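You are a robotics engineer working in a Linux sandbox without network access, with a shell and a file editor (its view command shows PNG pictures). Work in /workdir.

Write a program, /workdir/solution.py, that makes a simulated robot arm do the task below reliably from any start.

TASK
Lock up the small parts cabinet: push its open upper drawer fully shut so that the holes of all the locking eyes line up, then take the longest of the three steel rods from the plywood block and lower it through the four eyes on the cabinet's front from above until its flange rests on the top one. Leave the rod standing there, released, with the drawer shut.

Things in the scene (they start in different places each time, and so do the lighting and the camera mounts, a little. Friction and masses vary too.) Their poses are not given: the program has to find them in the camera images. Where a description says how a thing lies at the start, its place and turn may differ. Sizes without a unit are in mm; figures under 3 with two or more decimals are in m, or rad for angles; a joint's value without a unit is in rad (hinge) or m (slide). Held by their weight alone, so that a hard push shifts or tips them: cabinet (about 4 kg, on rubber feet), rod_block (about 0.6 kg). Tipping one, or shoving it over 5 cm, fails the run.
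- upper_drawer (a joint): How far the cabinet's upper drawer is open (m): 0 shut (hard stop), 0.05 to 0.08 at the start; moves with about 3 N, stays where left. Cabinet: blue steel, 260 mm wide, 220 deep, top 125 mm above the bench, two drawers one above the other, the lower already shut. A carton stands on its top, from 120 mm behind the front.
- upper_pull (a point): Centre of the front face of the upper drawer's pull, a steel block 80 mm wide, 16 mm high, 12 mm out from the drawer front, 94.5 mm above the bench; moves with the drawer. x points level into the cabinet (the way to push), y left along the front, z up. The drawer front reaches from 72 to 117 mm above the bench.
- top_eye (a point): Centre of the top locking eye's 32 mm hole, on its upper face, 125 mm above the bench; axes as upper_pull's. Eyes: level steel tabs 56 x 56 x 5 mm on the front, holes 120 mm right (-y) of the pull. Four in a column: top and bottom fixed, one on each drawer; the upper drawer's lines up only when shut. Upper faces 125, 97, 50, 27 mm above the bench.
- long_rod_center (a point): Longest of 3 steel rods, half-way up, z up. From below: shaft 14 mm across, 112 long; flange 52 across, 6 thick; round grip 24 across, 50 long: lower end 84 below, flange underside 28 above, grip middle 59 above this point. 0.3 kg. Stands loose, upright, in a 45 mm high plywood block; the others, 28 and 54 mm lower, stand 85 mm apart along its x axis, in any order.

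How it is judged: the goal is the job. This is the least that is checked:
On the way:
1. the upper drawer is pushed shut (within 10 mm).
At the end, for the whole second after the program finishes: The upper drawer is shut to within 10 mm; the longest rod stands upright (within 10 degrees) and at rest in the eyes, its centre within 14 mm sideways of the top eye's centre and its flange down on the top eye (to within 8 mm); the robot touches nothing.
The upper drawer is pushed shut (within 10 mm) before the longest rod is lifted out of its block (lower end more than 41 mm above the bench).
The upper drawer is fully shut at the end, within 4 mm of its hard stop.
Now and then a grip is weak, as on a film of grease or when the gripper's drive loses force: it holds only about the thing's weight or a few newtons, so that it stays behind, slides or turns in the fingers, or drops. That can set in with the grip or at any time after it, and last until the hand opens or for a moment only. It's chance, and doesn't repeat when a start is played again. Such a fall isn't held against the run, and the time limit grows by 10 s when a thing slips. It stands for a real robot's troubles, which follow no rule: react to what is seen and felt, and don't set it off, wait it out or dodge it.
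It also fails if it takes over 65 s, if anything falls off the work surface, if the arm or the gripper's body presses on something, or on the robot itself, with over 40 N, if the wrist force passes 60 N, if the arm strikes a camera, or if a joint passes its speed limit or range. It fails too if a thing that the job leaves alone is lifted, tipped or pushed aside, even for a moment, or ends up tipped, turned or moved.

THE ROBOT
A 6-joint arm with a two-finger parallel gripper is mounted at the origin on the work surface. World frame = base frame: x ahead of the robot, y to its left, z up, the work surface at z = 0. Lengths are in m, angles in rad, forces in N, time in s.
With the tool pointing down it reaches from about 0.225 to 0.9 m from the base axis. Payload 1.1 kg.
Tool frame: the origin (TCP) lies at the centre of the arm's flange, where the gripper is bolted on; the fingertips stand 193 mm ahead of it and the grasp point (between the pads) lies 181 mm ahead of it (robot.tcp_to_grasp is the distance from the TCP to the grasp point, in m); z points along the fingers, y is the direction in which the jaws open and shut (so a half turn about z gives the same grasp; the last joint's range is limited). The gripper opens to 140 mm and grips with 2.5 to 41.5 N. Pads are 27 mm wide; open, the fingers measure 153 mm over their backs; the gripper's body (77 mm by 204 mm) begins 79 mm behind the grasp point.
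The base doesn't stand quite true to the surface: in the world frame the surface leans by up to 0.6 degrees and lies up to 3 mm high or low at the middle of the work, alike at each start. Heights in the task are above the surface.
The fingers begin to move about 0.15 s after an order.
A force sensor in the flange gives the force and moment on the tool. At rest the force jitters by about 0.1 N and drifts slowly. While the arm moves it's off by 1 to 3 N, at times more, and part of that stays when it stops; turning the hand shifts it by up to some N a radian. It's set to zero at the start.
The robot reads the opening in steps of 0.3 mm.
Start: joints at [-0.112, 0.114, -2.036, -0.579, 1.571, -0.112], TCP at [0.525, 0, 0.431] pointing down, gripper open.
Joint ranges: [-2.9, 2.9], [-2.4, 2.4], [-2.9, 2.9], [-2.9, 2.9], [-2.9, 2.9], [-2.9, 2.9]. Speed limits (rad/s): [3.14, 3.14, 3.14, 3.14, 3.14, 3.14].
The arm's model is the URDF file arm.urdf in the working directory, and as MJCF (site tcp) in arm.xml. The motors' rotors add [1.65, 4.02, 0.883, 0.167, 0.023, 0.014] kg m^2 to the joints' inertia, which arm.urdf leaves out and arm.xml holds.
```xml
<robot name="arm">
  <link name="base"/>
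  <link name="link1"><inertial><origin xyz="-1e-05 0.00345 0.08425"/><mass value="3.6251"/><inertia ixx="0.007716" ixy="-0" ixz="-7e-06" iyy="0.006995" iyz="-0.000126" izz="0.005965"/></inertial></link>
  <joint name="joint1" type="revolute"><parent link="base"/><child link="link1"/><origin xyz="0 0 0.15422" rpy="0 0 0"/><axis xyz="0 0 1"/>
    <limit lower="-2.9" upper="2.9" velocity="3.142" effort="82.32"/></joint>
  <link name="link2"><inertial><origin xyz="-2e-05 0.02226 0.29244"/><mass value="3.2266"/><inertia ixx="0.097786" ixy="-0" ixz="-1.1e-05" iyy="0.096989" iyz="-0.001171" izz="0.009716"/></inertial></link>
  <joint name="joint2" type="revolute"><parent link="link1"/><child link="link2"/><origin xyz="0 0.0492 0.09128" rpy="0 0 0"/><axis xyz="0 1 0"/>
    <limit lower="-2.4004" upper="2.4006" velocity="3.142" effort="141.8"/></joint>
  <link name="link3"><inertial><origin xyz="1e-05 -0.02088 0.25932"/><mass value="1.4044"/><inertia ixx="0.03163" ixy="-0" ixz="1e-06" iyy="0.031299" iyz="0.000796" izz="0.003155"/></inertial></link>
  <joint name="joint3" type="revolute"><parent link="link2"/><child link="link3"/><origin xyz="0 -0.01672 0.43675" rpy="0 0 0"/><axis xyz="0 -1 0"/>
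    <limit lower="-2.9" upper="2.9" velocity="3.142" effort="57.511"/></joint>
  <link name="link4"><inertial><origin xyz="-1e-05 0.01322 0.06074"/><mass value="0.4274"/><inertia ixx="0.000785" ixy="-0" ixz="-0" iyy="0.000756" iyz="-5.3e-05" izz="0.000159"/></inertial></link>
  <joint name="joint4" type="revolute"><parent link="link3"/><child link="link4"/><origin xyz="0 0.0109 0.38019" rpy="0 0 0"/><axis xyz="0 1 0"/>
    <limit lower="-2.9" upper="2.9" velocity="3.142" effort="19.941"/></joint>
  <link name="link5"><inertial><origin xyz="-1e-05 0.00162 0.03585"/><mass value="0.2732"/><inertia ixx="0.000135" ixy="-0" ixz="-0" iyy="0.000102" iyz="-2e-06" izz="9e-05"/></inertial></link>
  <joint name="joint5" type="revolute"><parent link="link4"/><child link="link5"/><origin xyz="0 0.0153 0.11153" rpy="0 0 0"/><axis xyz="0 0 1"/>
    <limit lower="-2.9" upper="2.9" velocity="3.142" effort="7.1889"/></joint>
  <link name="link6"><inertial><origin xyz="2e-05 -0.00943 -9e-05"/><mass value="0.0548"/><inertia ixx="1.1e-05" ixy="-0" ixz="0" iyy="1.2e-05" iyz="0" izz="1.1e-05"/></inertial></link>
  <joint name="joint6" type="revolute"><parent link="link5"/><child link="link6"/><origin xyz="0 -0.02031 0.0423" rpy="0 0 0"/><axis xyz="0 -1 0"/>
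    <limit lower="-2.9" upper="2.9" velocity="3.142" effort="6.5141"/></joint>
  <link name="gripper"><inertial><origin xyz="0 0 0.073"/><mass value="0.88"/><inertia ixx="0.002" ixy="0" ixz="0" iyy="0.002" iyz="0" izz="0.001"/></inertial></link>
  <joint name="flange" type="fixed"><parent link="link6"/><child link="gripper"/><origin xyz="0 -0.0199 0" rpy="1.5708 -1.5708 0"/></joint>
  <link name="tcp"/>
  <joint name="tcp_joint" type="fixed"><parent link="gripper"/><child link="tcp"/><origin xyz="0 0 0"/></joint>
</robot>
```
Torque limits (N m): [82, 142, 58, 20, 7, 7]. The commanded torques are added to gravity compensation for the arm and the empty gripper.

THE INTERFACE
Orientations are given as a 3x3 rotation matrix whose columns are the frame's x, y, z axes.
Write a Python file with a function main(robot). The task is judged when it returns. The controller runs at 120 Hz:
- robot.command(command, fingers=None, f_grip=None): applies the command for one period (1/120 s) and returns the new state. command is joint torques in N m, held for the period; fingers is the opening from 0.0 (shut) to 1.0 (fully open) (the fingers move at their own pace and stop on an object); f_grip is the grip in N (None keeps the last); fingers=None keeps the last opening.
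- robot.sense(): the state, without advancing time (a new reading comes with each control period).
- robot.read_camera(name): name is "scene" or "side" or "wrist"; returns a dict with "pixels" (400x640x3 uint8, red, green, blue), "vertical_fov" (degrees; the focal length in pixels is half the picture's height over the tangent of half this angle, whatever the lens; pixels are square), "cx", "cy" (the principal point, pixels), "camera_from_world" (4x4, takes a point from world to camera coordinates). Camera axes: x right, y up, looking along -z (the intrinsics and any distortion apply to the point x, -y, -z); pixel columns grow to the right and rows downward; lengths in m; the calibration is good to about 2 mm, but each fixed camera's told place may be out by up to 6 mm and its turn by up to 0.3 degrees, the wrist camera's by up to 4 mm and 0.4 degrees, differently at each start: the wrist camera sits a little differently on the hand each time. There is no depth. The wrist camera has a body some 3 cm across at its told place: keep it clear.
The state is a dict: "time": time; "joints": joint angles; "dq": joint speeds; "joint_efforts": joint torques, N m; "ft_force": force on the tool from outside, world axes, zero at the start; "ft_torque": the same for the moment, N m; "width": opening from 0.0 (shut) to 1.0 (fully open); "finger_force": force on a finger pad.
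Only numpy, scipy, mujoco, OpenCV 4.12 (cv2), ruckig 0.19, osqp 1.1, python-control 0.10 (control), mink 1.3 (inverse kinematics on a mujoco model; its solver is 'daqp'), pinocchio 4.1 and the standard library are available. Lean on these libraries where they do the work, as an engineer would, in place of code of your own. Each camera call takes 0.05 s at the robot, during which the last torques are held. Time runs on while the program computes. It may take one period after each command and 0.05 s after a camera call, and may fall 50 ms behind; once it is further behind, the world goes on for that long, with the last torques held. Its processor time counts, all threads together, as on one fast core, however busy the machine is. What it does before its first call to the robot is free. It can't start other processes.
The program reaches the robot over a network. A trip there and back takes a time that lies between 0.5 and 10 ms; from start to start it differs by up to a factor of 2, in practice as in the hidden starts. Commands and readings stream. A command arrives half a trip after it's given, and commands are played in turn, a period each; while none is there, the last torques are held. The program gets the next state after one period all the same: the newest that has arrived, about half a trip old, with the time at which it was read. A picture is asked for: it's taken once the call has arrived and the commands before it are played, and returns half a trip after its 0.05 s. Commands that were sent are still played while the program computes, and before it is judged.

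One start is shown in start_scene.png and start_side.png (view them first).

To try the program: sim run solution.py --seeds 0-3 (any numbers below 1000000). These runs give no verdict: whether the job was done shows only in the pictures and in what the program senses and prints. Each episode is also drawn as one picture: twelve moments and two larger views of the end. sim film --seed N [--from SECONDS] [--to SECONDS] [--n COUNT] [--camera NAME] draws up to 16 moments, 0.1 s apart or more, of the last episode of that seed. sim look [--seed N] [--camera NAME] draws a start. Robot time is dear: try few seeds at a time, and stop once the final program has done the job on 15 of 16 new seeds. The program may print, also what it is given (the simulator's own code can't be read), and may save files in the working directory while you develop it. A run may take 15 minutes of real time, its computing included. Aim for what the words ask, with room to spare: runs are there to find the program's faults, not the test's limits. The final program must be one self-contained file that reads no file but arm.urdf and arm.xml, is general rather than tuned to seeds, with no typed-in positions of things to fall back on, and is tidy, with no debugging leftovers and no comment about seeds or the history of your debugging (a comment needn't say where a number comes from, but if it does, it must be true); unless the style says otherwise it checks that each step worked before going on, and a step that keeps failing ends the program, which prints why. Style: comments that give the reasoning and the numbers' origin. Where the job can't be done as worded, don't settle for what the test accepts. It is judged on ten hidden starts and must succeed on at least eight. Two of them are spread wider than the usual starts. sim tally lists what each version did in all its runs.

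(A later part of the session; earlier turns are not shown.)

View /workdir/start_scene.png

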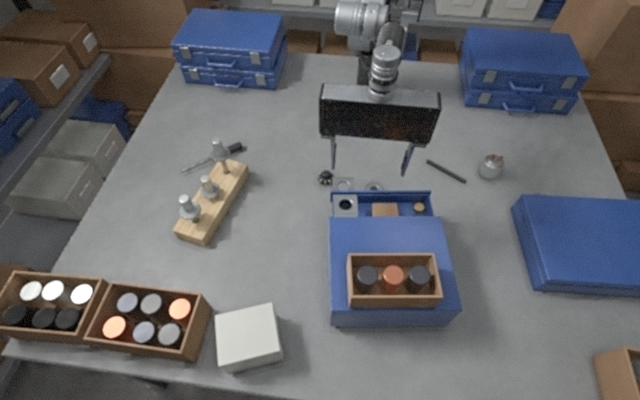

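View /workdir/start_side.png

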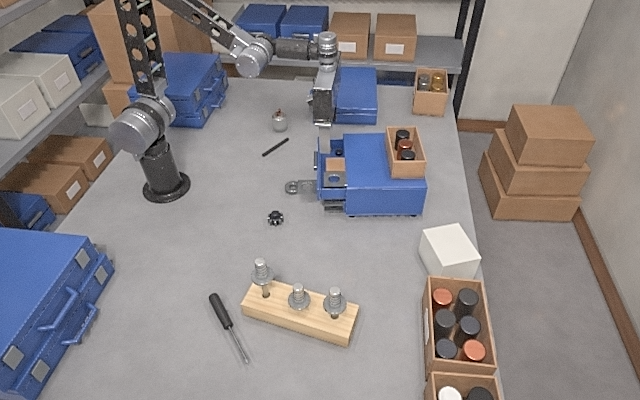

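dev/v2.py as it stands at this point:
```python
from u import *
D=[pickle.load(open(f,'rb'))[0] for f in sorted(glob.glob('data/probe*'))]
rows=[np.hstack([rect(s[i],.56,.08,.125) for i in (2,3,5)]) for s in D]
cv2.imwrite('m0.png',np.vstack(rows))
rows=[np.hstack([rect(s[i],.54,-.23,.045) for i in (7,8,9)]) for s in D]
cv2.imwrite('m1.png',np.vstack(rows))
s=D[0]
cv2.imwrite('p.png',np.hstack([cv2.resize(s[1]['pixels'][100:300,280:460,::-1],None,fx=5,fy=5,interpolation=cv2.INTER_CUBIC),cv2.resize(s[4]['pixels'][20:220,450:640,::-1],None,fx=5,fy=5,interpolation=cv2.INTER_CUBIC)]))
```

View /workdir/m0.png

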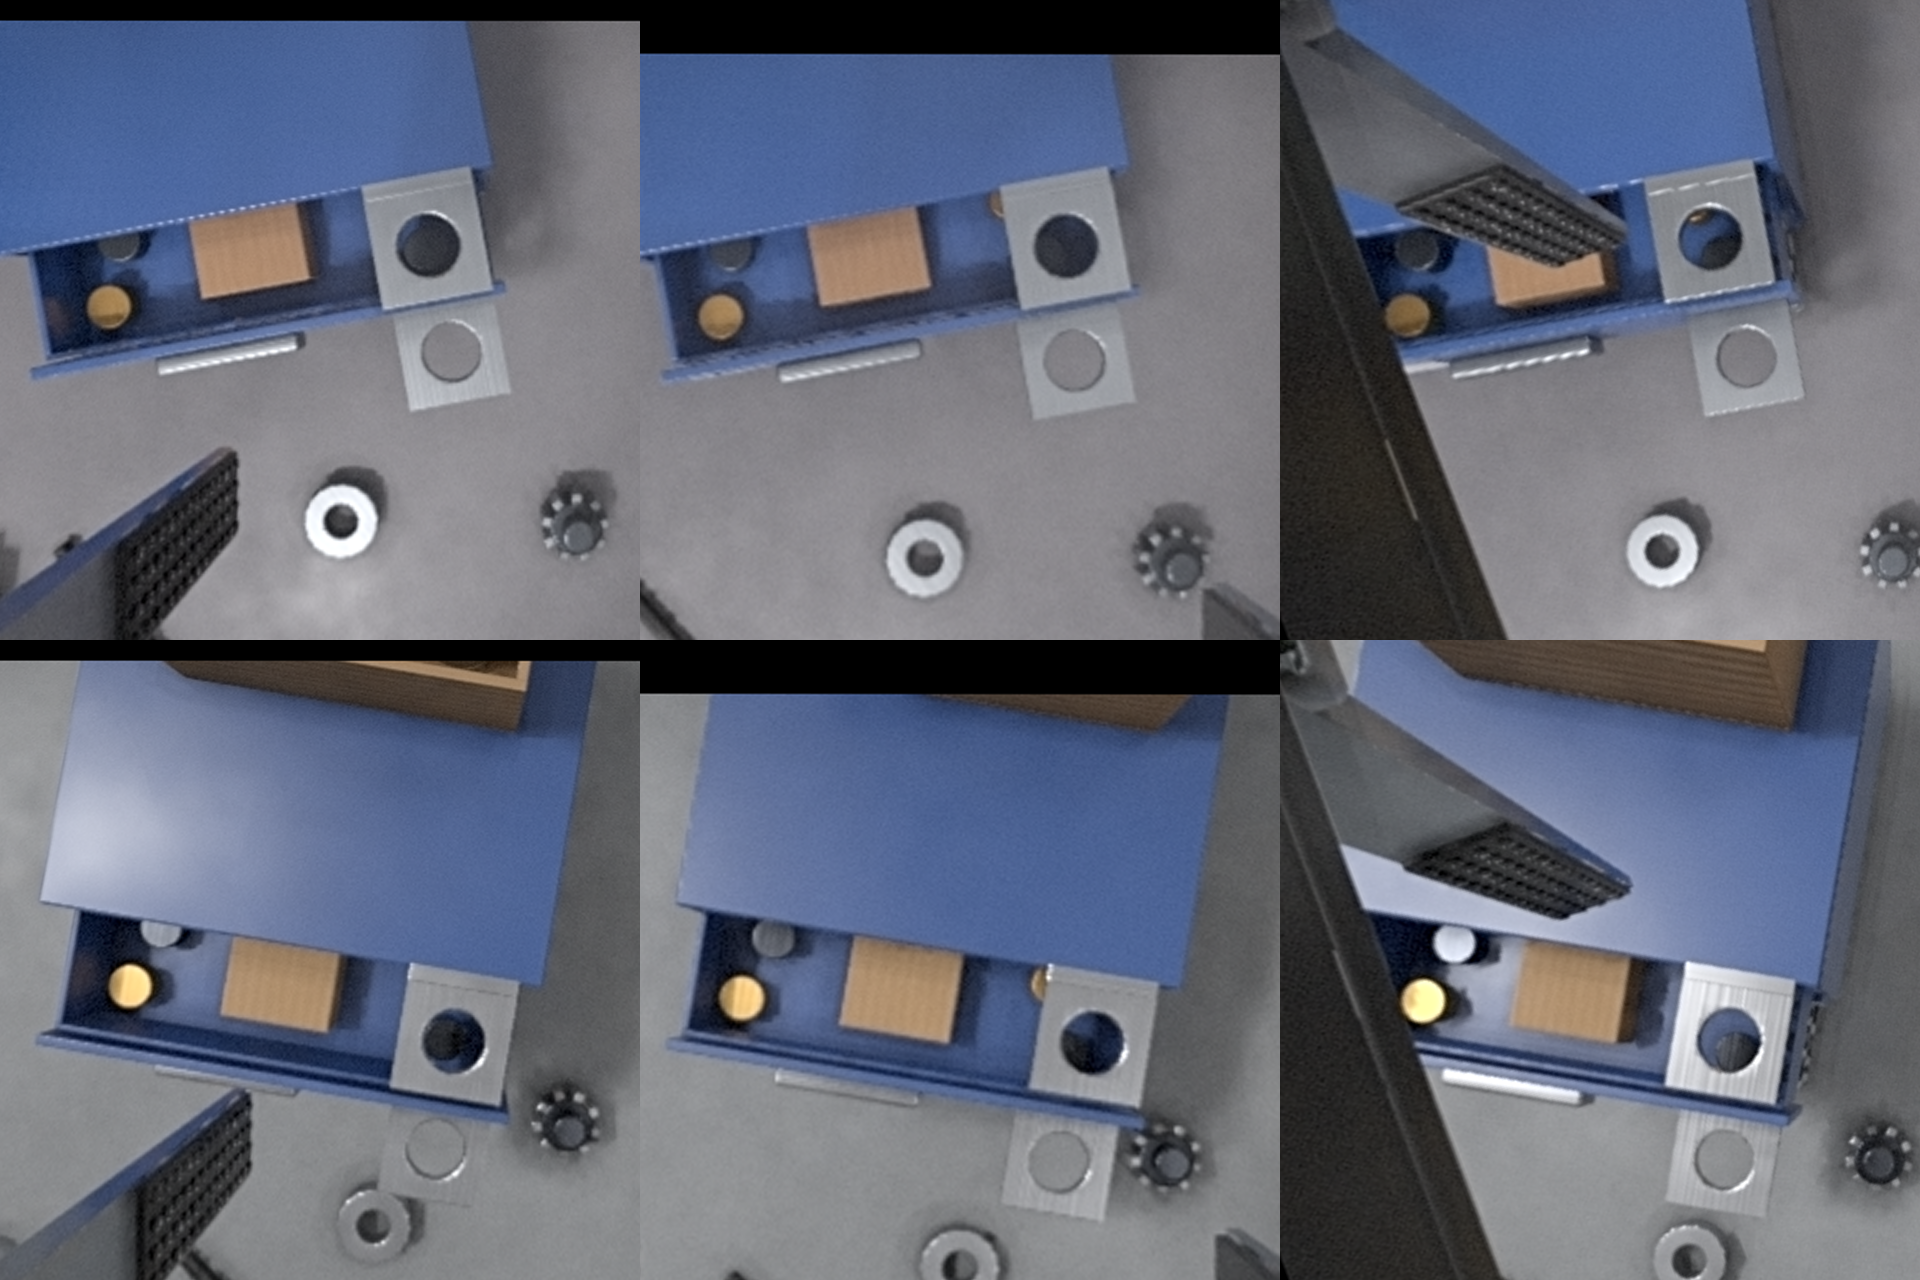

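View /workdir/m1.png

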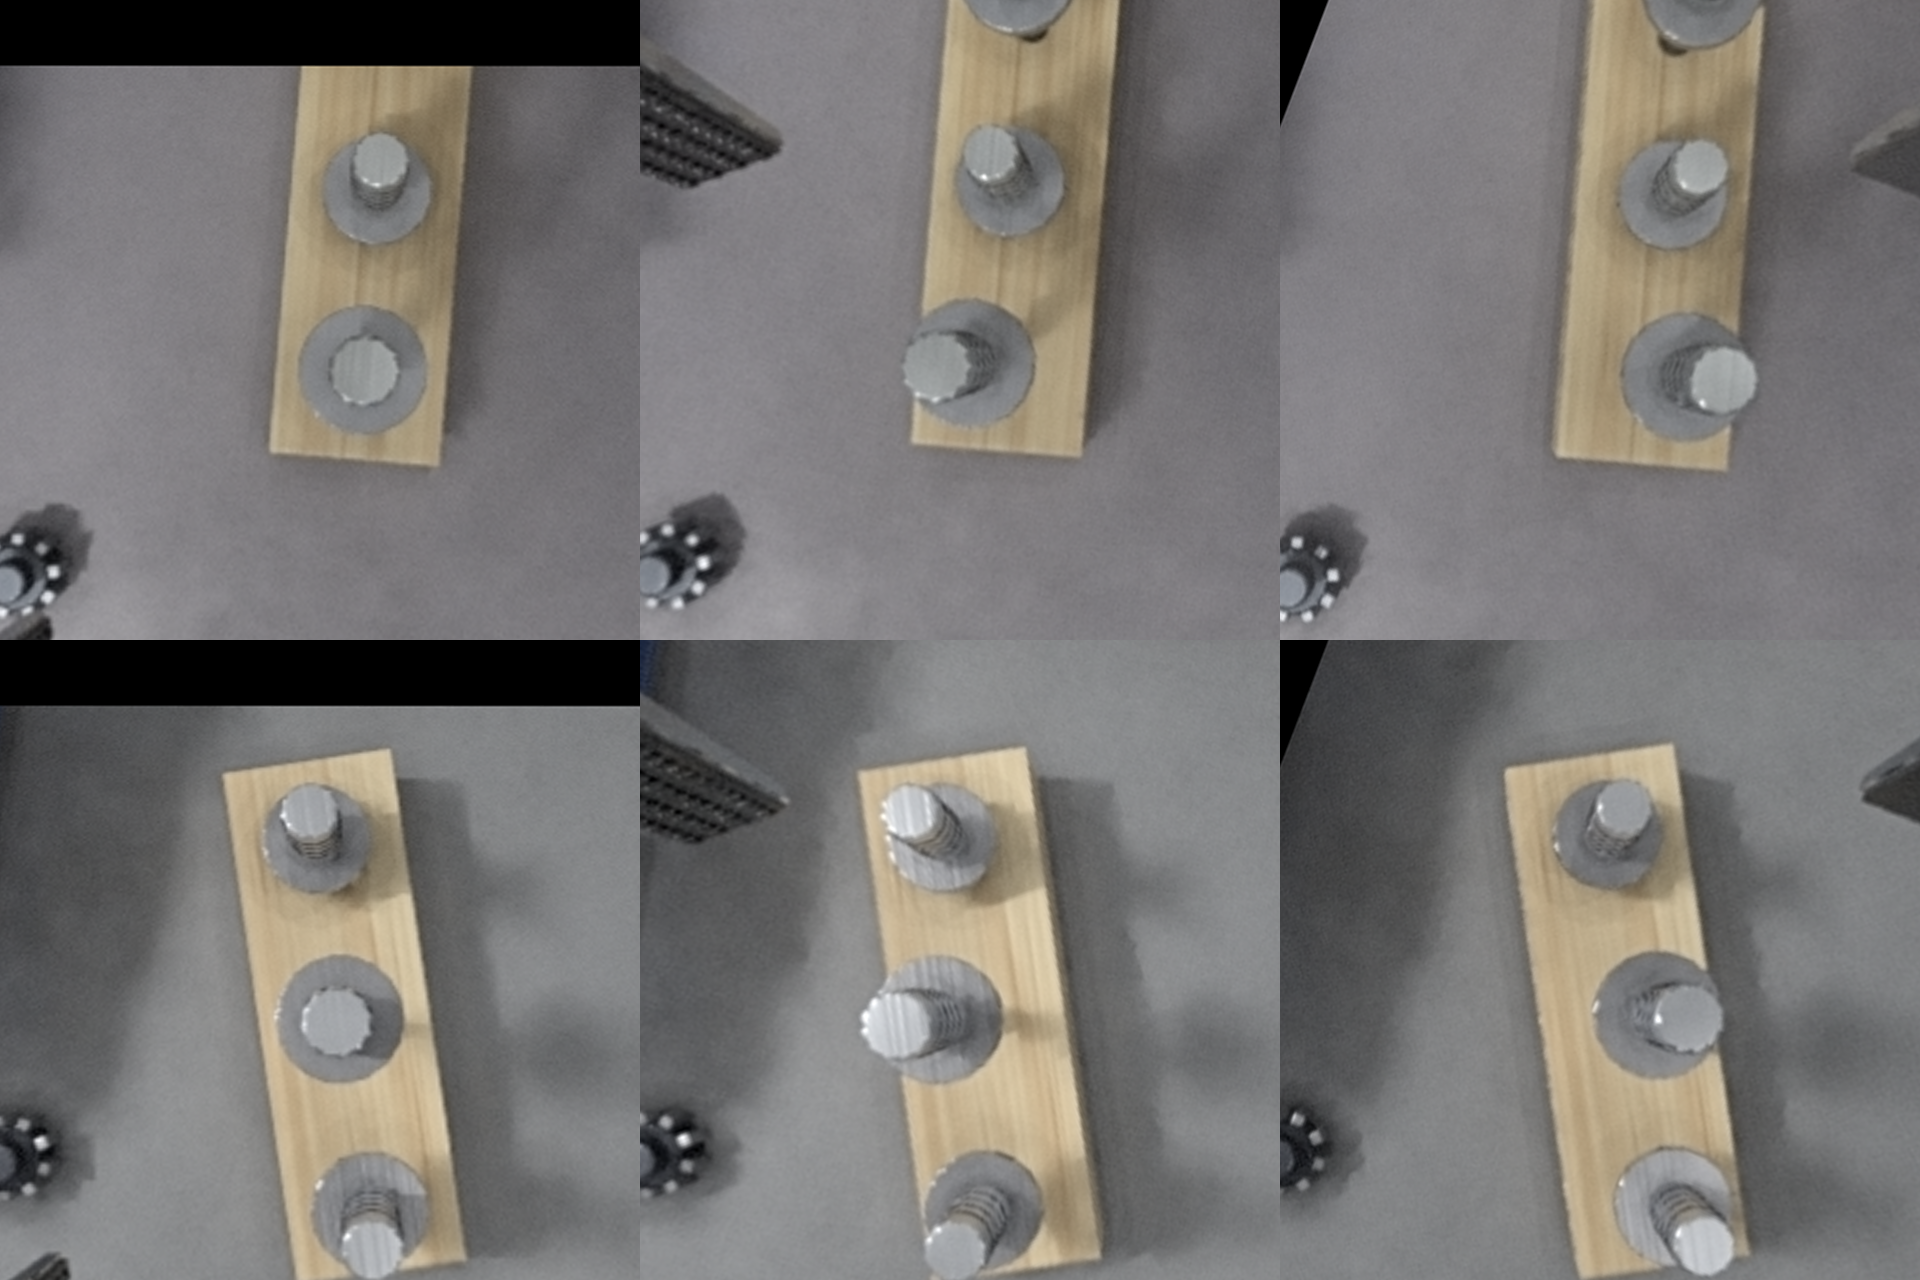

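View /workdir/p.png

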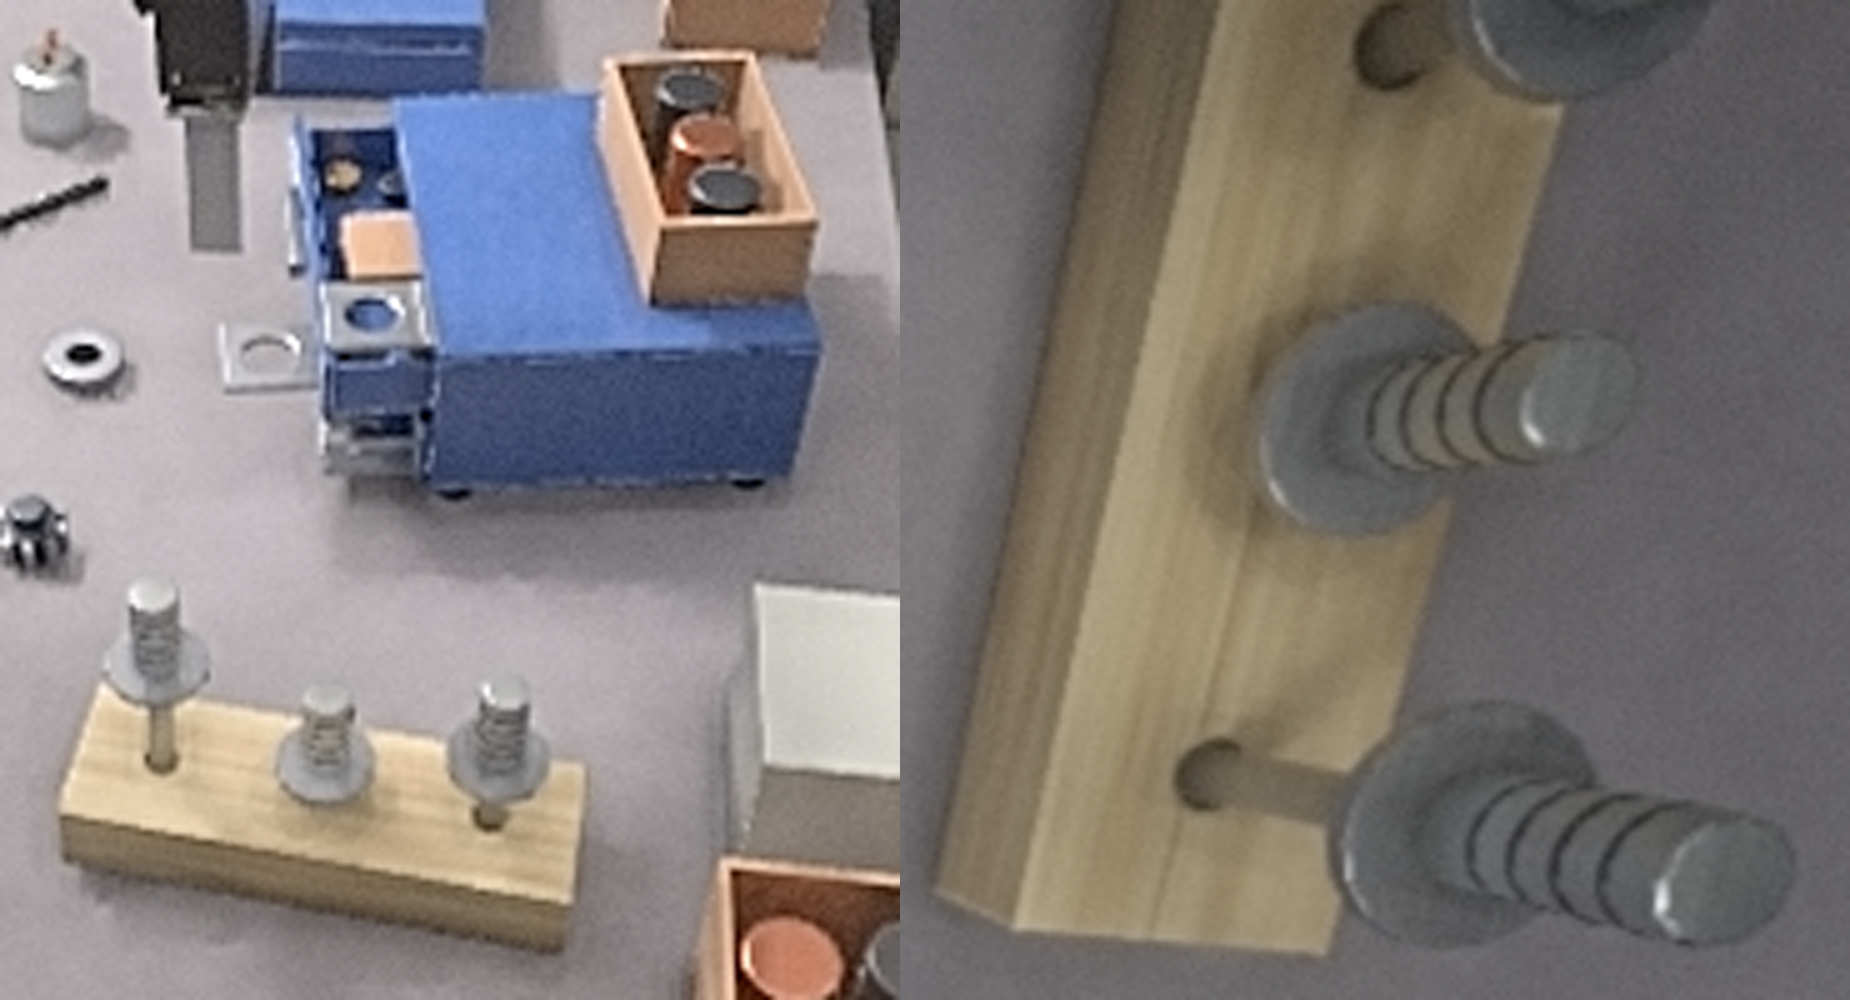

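```bash
cd /workdir; cat > dev/p1_head.py <<'E'
"""Lock the small parts cabinet: push the upper drawer shut, then stand the longest rod in the eyes.

All seeing is done by matching known shapes to pictures: a colour template finds a thing roughly,
then its edges are fitted to pictures from the wrist camera. Moves near things are guarded by the
force sensor. Units are m, rad, N and s. Sizes are the task's unless marked "measured", which means
read from wrist camera pictures.
"""
import itertools
from typing import NamedTuple

import cv2
import mink
import mujoco
import numpy as np
import ruckig
from scipy.interpolate import CubicSpline
from scipy.optimize import least_squares
from scipy.spatial.transform import Rotation

cv2.setNumThreads(1)  # All threads' processor time counts, so more of them gain nothing.

X, Y, Z = np.eye(3)

# Hand, in the tool frame.
JAW_SPAN = 0.140
TIP_Z = 0.193
GRASP_Z = 0.181
BODY_Z = GRASP_Z - 0.079
PAD_HALF = 0.0135

# Cabinet. Its frame has the origin in the top eye's hole, x into the cabinet, y left, z up.
CABINET_TOP = 0.125
HOLE_RADIUS = 0.016
TAB_HALF = 0.028
TOP_FRONT, TOP_RIGHT = 0.034, -0.040  # Measured: front and right edge of the cabinet's top.
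TOP_LEFT, TOP_BACK = TOP_RIGHT + 0.260, TOP_FRONT + 0.220
PULL = np.array([TAB_HALF - 0.012, 0.120, 0.0945 - CABINET_TOP])  # With the drawer shut.

# Block. Its frame has the origin in the middle of its top face, x along the row of rods.
BLOCK_TOP = 0.045
BLOCK_HALF = (0.125, 0.0425)  # Measured.
ROD_PITCH = 0.085
ROD_SHORTER = (0.0, 0.028, 0.054)
ROD_FOOT = 0.006  # Measured: how far above the bench the rods' lower ends stand.

# Longest rod. Its frame has the origin at the lower end, z along it. Parts: (radius, from, to).
SHAFT, FLANGE, GRIP = (0.007, 0.0, 0.112), (0.026, 0.112, 0.118), (0.012, 0.118, 0.168)
ROD_WEIGHT = 0.3 * 9.81


class Failure(Exception):
    """A step cannot be done; the message says why."""


class Pose(NamedTuple):
    """A rigid frame: rotation matrix and origin."""
    R: np.ndarray
    p: np.ndarray

    def __call__(self, points):
        return np.asarray(points) @ self.R.T + self.p

    def __matmul__(self, other):
        return Pose(self.R @ other.R, self(other.p))

    def inverse(self):
        return Pose(self.R.T, -self.p @ self.R)

    def shifted(self, offset):
        return Pose(self.R, self.p + offset)

    def nudged(self, step):
        """Shifted by step[:3] and turned by the rotation vector step[3:], in its own axes."""
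        return self @ Pose(turn(step[3:]), step[:3])

    @property
    def yaw(self):
        return np.arctan2(self.R[1, 0], self.R[0, 0])


def turn(rotation_vector):
    return cv2.Rodrigues(np.asarray(rotation_vector, float))[0]


def level(position, yaw=0.0):
    return Pose(turn(yaw * Z), np.asarray(position, float))


def hand_down(yaw):
    """Tool orientation with the fingers straight down."""
    return turn(yaw * Z) @ np.diag([1.0, -1.0, -1.0])


def unit(vector):
    return vector / np.linalg.norm(vector, axis=-1, keepdims=True)


def wrap(angle, period=2 * np.pi):
    return (angle + period / 2) % period - period / 2


E
cat > dev/p2_vision.py <<'E'
# ------------------------------------------------------------------------------------------------
# Shapes. Each takes the camera's place in the shape's frame and returns points on the edges that
# show from there, with the edges' directions, as an (n, 6) array.

def line(start, end, spacing=0.005):
    start, end = np.array(start), np.array(end)
    count = max(2, int(np.linalg.norm(end - start) / spacing))
    points = start + np.outer((np.arange(count) + 0.5) / count, end - start)
    return np.hstack([points, np.tile(unit(end - start), (count, 1))])


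def circle(radius, z, count):
    angle = np.arange(count) * 2 * np.pi / count
    c, s, zero = np.cos(angle), np.sin(angle), np.zeros(count)
    return np.column_stack([radius * c, radius * s, zero + z, -s, c, zero])


def cabinet_edges(_camera):
    """The top eye and the part of the cabinet's top in front of the carton."""
    t, carton = TAB_HALF, TOP_FRONT + 0.090
    return np.vstack([
        circle(HOLE_RADIUS, 0.0, 36),
        line((-t, -t, 0), (-t, t, 0), 0.003),
        line((-t, t, 0), (t, t, 0), 0.003),
        line((-t, -t, 0), (t, -t, 0), 0.003),
        line((TOP_FRONT, TOP_RIGHT, 0), (TOP_FRONT, TOP_LEFT, 0)),
        line((TOP_FRONT, TOP_RIGHT, 0), (carton, TOP_RIGHT, 0)),
        line((TOP_FRONT, TOP_LEFT, 0), (carton, TOP_LEFT, 0))])


def block_edges(_camera):
    a, b = BLOCK_HALF
    corners = [(a, b, 0), (-a, b, 0), (-a, -b, 0), (a, -b, 0)]
    return np.vstack([line(corners[i - 1], corners[i]) for i in range(4)])


def cylinder_edges(part, camera):
    """The outline of one of the rod's parts, and the rim of the end that faces the camera."""
    radius, low, high = part
    edges = []
    for z, end_shows in ((low, camera[2] < low), (high, camera[2] > high)):
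        rim = circle(radius, z, int(2 * np.pi * radius / 0.003))
        side_shows = rim[:, :2] @ camera[:2] > radius ** 2
        if not end_shows:
            rim = rim[side_shows]
        elif part is FLANGE:
            rim = rim[~side_shows]  # Steel on steel and next to the outline: it would only confuse.
        edges.append(rim)
    distance = np.hypot(*camera[:2])
    if distance > 2 * radius:
        for side in (-1, 1):
            angle = np.arctan2(camera[1], camera[0]) + side * np.arccos(radius / distance)
            x, y = radius * np.cos(angle), radius * np.sin(angle)
            edges.append(line((x, y, low), (x, y, high), 0.003))
    return np.vstack(edges)


def behind(part, points, camera):
    """Which points a cylinder hides: those whose ray to the camera runs through it."""
    radius, low, high = part
    ray = camera - points
    ends = (np.array([[low], [high]]) - points[:, 2]) / (ray[:, 2] + 1e-9)
    first, last = np.maximum(ends.min(0), 0.0), np.minimum(ends.max(0), 1.0)
    nearest = -(points[:, :2] * ray[:, :2]).sum(1) / ((ray[:, :2] ** 2).sum(1) + 1e-12)
    nearest = np.clip(nearest, first, last)[:, None]
    return (last > first) & (np.linalg.norm(points[:, :2] + nearest * ray[:, :2], axis=1) < radius)


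def rod_edges(camera, parts=(SHAFT, FLANGE, GRIP)):
    shown = []
    for part in parts:
        edges = cylinder_edges(part, camera)
        for other in parts:
            if other is not part:
                edges = edges[~behind(other, edges[:, :3], camera)]
        shown.append(edges)
    return np.vstack(shown)


def rod_head_edges(camera):
    """Flange and grip: all that shows of a rod that stands in the block or in the eyes."""
    return rod_edges(camera, (FLANGE, GRIP))


# ------------------------------------------------------------------------------------------------
# Pictures and fitting

class Picture:
    """One camera picture. For the wrist camera, `mount` corrects its told pose (see Pose.nudged)."""

    def __init__(self, reading, mount=None, tool=None, opening=0.0):
        self.pixels = cv2.GaussianBlur(reading["pixels"].astype(np.float32), (0, 0), 0.7)
        height, width = self.pixels.shape[:2]
        self.focal = height / 2 / np.tan(np.radians(reading["vertical_fov"]) / 2)
        self.centre = np.array([reading["cx"], reading["cy"]]) - 0.5  # To OpenCV's pixel centres.
        told = np.asarray(reading["camera_from_world"])
        self.told = Pose(told[:3, :3], told[:3, 3]).inverse()
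        self.mount = np.zeros(6) if mount is None else mount  # Shared, so calibration reaches all.
        self.tool = tool
        self.clear = np.zeros((height, width), np.uint8)
        self.clear[3:-3, 3:-3] = 1
        if tool is not None:
            self._mask_hand(opening / 2)

    def _mask_hand(self, gap):
        """Mark what the hand hides. The boxes enclose it as seen in the pictures."""
        boxes = [((-0.043, 0.043), (-0.2, 0.2), (0.06, BODY_Z + 0.003))]
        for side in (-1, 1):
            boxes.append(((-0.03, 0.03), (side * gap, side * (gap + 0.042)), (0.08, BODY_Z + 0.016)))
            boxes.append(((-0.017, 0.017), (side * (gap - 0.002), side * (gap + 0.011)),
                          (BODY_Z, TIP_Z + 0.002)))
        for box in boxes:
            corners = self.project(self.tool(list(itertools.product(*box))))
            cv2.fillConvexPoly(self.clear, cv2.convexHull(corners.astype(np.int32)), 0)

    @property
    def camera(self):
        return self.told.nudged(self.mount)

    def project(self, points, camera=None):
        local = (camera or self.camera).inverse()(points)
        depth = np.maximum(-local[..., 2:], 1e-3)
        return self.centre + self.focal * local[..., :2] * (1, -1) / depth

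    def sample(self, uv):
        """Colours at a 2-D array of pixel positions, and whether each is in clear view."""
        uv = uv.astype(np.float32)
        return (cv2.remap(self.pixels, uv, None, cv2.INTER_LINEAR),
                cv2.remap(self.clear, uv, None, cv2.INTER_NEAREST) > 0)

    def find_edges(self, edges, pose, reach):
        """Search across each model edge, `reach` pixels each way, for a step in colour.

        Returns, for the points in clear view: the model points, the pixels found, the normals in
        the picture and a weight from 0 (no step) to 1 (a clear one).
        """
        points = pose(edges[:, :3])
        uv = self.project(points)
        along = unit(self.project(points + 1e-3 * edges[:, 3:] @ pose.R.T) - uv + 1e-9)
        normal = along[:, ::-1] * (1, -1)
        offsets = np.arange(-reach - 1, reach + 1.1, 0.5)
        across = uv[:, None] + offsets[None, :, None] * normal[:, None]
        samples = [self.sample(across + k * along[:, None]) for k in (-1, 0, 1)]  # Evens out noise.
        colour = sum(s[0] for s in samples) / 3
        step = np.linalg.norm(colour[:, 2:] - colour[:, :-2], axis=2)
        offsets = offsets[1:-1]
        rows = np.arange(len(uv))
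        nearness = np.exp(-0.5 * (offsets / reach) ** 2)
        best = 1 + (np.sqrt(step) * nearness * self._peaks(step))[:, 1:-1].argmax(1)
        before, peak, after = (step[rows, best + k] for k in (-1, 0, 1))
        fraction = np.clip(0.5 * (before - after) / np.minimum(before - 2 * peak + after, -1e-6), -1, 1)
        found = uv + (offsets[best] + 0.5 * fraction)[:, None] * normal
        # Noise makes steps of up to about 3 grey levels a pixel; real edges mostly make over 10.
        weight = np.clip((peak - 3) / 7, 0, 1) * (peak >= np.maximum(before, after))
        seen = samples[1][1][:, len(offsets) // 2 - 2:len(offsets) // 2 + 5].all(1)
        weight *= samples[1][1][rows, best + 1]
        return edges[seen, :3], found[seen], normal[seen], weight[seen]

    @staticmethod
    def _peaks(step):
        return step >= cv2.dilate(step, np.ones((1, 3), np.uint8))

    def edges_of(self, shape, pose, reach):
        return self.find_edges(shape(pose.inverse()(self.camera.p)), pose, reach)


def support(shape, pose, pictures):
    """The share of a shape's edges that the pictures show within about a pixel of their place."""
    votes = []
    for picture in pictures:
        points, found, _, weight = picture.edges_of(shape, pose, 2)
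        miss = np.linalg.norm(found - picture.project(pose(points)), axis=1)
        votes.append(weight * np.exp(-0.5 * miss ** 2))
    votes = np.concatenate(votes)
    return votes.sum() / max(len(votes), 30)  # A few points in view prove nothing.


def fit(shape, start, spread, pictures, reaches=(6, 4, 2, 2), calibrate=False):
    """Move a shape from `start` until its edges lie on the pictures' edges.

    `spread` says how far each of the six coordinates of Pose.nudged may be out; 0 holds it fixed.
    With `calibrate`, the wrist camera's mount is fitted too, which needs pictures with the hand
    turned in different ways.
    """
    mount = pictures[0].mount
    mount_spread = np.repeat([0.003, 0.005], 3)  # The task gives up to 4 mm and 0.007 rad.
    scale = np.r_[spread, mount_spread * calibrate]
    free = scale > 0
    values = np.r_[np.zeros(6), mount]

    def misses(scaled, matches):
        values[free] = scaled * scale[free]
        pose = start.nudged(values[:6])
        return np.concatenate([
            ((picture.project(pose(points), picture.told.nudged(values[6:])) - found) * normal).sum(1)
            for picture, (points, found, normal, _) in zip(pictures, matches)])

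    scaled = values[free] / scale[free]
    for reach in reaches:
        matches = [picture.edges_of(shape, start.nudged(values[:6]), reach) for picture in pictures]
        weight = np.concatenate([match[3] for match in matches])
        # Cauchy weights keep stray edges from pulling. Neighbouring points err together, so each
        # counts as good to 2 pixels only.
        weight = np.sqrt(weight / (1 + (misses(scaled, matches) / (0.4 * reach)) ** 2)) / 2
        scaled = least_squares(lambda s: np.r_[weight * misses(s, matches), s], scaled,
                               method="lm", xtol=1e-2, ftol=1e-2).x
        values[free] = scaled * scale[free]
        mount[:] = values[6:]
    return start.nudged(values[:6])


CELL = 0.004


def plan_view(picture, height):
    """The arm's reach as seen from straight above, true to scale for things at `height`."""
    x, y = np.meshgrid(np.arange(0.15, 1.0, CELL), np.arange(-0.62, 0.62, CELL), indexing="ij")
    points = np.dstack([x, y, np.full_like(x, height)])
    return (points, *picture.sample(picture.project(points)))


def match_template(points, layer, patches, yaws):
    """The level pose at which weighted rectangles (x0, x1, y0, y1, weight) sum highest on a layer."""
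    reach = max(np.hypot(max(map(abs, p[:2])), max(map(abs, p[2:4]))) for p in patches)
    ticks = CELL * np.arange(-int(reach / CELL), int(reach / CELL) + 1)
    x, y = np.meshgrid(ticks, ticks, indexing="ij")
    best = (-np.inf, None)
    for yaw in yaws:
        u, v = x * np.cos(yaw) + y * np.sin(yaw), y * np.cos(yaw) - x * np.sin(yaw)
        kernel = np.zeros(x.shape, np.float32)
        for x0, x1, y0, y1, weight in patches:
            inside = (u >= x0) & (u < x1) & (v >= y0) & (v < y1)
            kernel[inside] += weight / inside.sum()
        score = cv2.filter2D(layer, -1, kernel, borderType=cv2.BORDER_CONSTANT)
        cell = np.unravel_index(score.argmax(), score.shape)
        if score[cell] > best[0]:
            best = (score[cell], level(points[cell], yaw))
    return best


def spot_cabinet(picture):
    """Tell the cabinet from other blue boxes by the steel tab and the carton on its blue top."""
    points, colour, seen = plan_view(picture, CABINET_TOP)
    red, _, blue = np.moveaxis(colour, 2, 0)
    blueness = np.clip(((blue - red) / (blue + red + 10) - 0.10) / 0.06, -1, 1) * seen
    t, front = TAB_HALF, TOP_FRONT
    patches = [(front, front + 0.08, TOP_RIGHT, TOP_LEFT, 1.0),
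               (front, front + 0.02, -t, t, 0.5),  # Behind the tab.
               (-0.01, front, t, t + 0.02, 0.5),  # The open drawer beside it.
               (0.016, front, -t, t, -0.5), (-t, front, 0.016, t, -0.4), (-t, front, -t, -0.016, -0.3),
               (front + 0.13, TOP_BACK - 0.02, TOP_RIGHT + 0.06, TOP_LEFT - 0.06, -0.5),  # Carton.
               (front, front + 0.12, TOP_LEFT, TOP_LEFT + 0.02, -0.3),
               (front, front + 0.12, TOP_RIGHT - 0.02, TOP_RIGHT, -0.3),
               (-0.09, -0.06, TOP_RIGHT, TOP_LEFT, -0.5)]
    score, pose = match_template(points, blueness, patches, np.radians(np.arange(-75, 76, 3)))
    return pose, score / sum(abs(patch[4]) for patch in patches)


def spot_block(picture):
    """Plywood is yellower than cardboard: green lies nearer to red than to blue."""
    points, colour, seen = plan_view(picture, BLOCK_TOP)
    red, green, blue = np.moveaxis(colour, 2, 0)
    wood = (red - blue > 0.13 * red + 5) & (green - blue > 0.52 * (red - blue)) & seen
    a, b = BLOCK_HALF
    rim = 0.015
    patches = [(-a, a, -b, b, 1.0),
               (-a, a, b, b + rim, -0.3), (-a, a, -b - rim, -b, -0.3),
               (a, a + rim, -b, b, -0.2), (-a - rim, -a, -b, b, -0.2)]
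    score, pose = match_template(points, wood.astype(np.float32), patches,
                                 np.radians(np.arange(-90, 90, 3)))
    return pose, score


E
cat > dev/t1.py <<'E'
import pickle,glob,time
exec(open('dev/p1_head.py').read()+open('dev/p2_vision.py').read())
np.set_printoptions(precision=4,suppress=True,linewidth=200)
m=mujoco.MjModel.from_xml_path('arm.xml'); d=mujoco.MjData(m)
def fk(q):
    d.qpos[:]=q; mujoco.mj_kinematics(m,d); return Pose(d.site_xmat[0].reshape(3,3).copy(),d.site_xpos[0].copy())
def draw(pic,items,s=2):
    im=cv2.resize((pic.pixels[...,::-1]*(.6+.4*pic.clear[...,None])).astype('u1'),None,fx=s,fy=s,interpolation=cv2.INTER_CUBIC)
    for sh,po in items:
        for u in pic.project(po(sh(po.inverse()(pic.camera.p))[:,:3])): cv2.circle(im,tuple(int(round(a)) for a in (u+.5)*s-.5),1,(0,0,255),-1)
    return im
if __name__=='__main__':
  for k,f in enumerate(sorted(glob.glob('data/probe*'))):
    sh,L=pickle.load(open(f,'rb')); mount=np.zeros(6)
    W=[s for s in sh if s['name']=='wrist']
    P=[Picture(s,mount,fk(s['q']),.14 if i<8 else 0) for i,s in enumerate(W)]
    print([ (p.tool.inverse()@p.told).p for p in P[::2]])
    t=time.time(); cab,sc=spot_cabinet(P[1]); print(cab.p,cab.yaw,sc,time.time()-t)
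    for p in P[:4]:
        c=fit(cabinet_edges,cab,[.01,.01,.005,0,0,.05],[p],(8,6,4,2,2)); print(c.p,c.yaw,support(cabinet_edges,c,[p]))
    t=time.time();V=[P[i] for i in (0,1,2,3,8)]
    cab=fit(cabinet_edges,c,[.01,.01,.005,.007,.007,.05],V,(6,4,2,2,2),True); print('cal',cab.p,cab.yaw,cab.R[:,2],mount,[support(cabinet_edges,cab,[p]) for p in V],time.time()-t)
    t=time.time(); b,sc=spot_block(P[6]); print(b.p,b.yaw,sc,time.time()-t)
    b=fit(block_edges,b,[.01,.01,.005,0,0,.05],P[4:8]); print(b.p,b.yaw,[support(block_edges,b,[p]) for p in P[4:8]])
    it=[(cabinet_edges,cab),(block_edges,b)]
    for i in (-1,0,1):
        c=[b@level([i*.085,0,ROD_FOOT-BLOCK_TOP-h]) for h in ROD_SHORTER]
        s=[support(rod_head_edges,a,P[4:8]) for a in c]
        r=fit(rod_head_edges,c[np.argmax(s)],[.005,.005,.005,0,0,0],P[4:8]); print(np.array(s),b.inverse()(r.p),support(rod_head_edges,r,P[4:8])); it.append((rod_head_edges,r))
    cv2.imwrite(f'm{k}.png',np.vstack([np.hstack([draw(P[i],it) for i in j]) for j in ((2,3),(6,8))]))
E
python dev/t1.py
```

View /workdir/m1.png

```text
[array([ 0.0702, -0.0026,  0.0204]), array([ 0.0702, -0.0026,  0.0204]), array([ 0.0702, -0.0026,  0.0204]), array([ 0.0702, -0.0026,  0.0204]), array([ 0.0702, -0.0025,  0.0204])]
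[0.598 0.028 0.125] 0.20943951023931953 0.7652789 0.18481922149658203
[0.5971 0.0261 0.1212] 0.18287693974902317 0.8658757909864522
[0.5972 0.0258 0.1212] 0.18385951264850223 0.8922556281934375
[0.5972 0.0261 0.1212] 0.18354844576388776 0.8624679106377781
[0.6003 0.0253 0.1252] 0.19435870729076582 0.877432107769773
cal [0.5989 0.0233 0.1236] 0.18168550998118377 [0.0014 0.0069 1.    ] [ 0.0027  0.0007  0.0008  0.0033  0.0008 -0.0024] [np.float64(0.8710737146342247), np.float64(0.8866750385019643), np.float64(0.8767683941150531), np.float64(0.849807110947291), np.float64(0.8671584257981163)] 0.05849456787109375
[ 0.594 -0.264  0.045] -0.05235987755982989 0.5133931 0.14643001556396484
[ 0.5965 -0.2606  0.0454] -0.08611664724019381 [np.float64(0.9816621087133395), np.float64(0.9853886843806913), np.float64(0.8183002720646775), np.float64(0.7785658383714952)]
[0.2161 0.2432 0.2631] [-0.0834  0.0007 -0.0919] 0.27481815597875137
[0.2918 0.4629 0.4497] [ 0.0033  0.0003 -0.0774] 0.5307031382919006
[0.2481 0.3344 0.3151] [ 0.0898 -0.0002 -0.0699] 0.6660550936307678
[array([ 0.0702, -0.0026,  0.0204]), array([ 0.0702, -0.0026,  0.0204]), array([ 0.0702, -0.0026,  0.0204]), array([ 0.0702, -0.0026,  0.0204]), array([ 0.0702, -0.0026,  0.0204])]
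[0.518 0.012 0.125] -0.15707963267948966 0.81145966 0.1785590648651123
[0.5186 0.0132 0.1184] -0.1665142655637651 0.8296425624046477
[0.5181 0.0124 0.1216] -0.1676182088428326 0.8287731360873952
[0.5182 0.0132 0.1194] -0.1702973406312317 0.7487570054451669
[0.5197 0.0154 0.1277] -0.151820909853717 0.887920138119524
cal [0.522  0.0145 0.1239] -0.1621480102184885 [0.0088 0.0093 0.9999] [-0.0007  0.0011  0.0017  0.0051  0.0024  0.0028] [np.float64(0.8176364837728676), np.float64(0.8422198329686181), np.float64(0.801331695909925), np.float64(0.7796973811713842), np.float64(0.7998000598397376)] 0.052700042724609375
[ 0.518 -0.244  0.045] 0.15707963267948966 0.49379674 0.14360427856445312
[ 0.5193 -0.24    0.0451] 0.14882559382798702 [np.float64(0.8991318937311337), np.float64(0.9783188702858442), np.float64(0.8460182791342923), np.float64(0.614671973556706)]
[0.551  0.4733 0.3894] [-0.0866 -0.0003 -0.0513] 0.6273447219608765
[0.2647 0.2683 0.3336] [-0.0013 -0.     -0.0911] 0.3392199667558554
[0.2242 0.3697 0.3645] [ 0.084   0.0002 -0.0634] 0.38918298331115125
```

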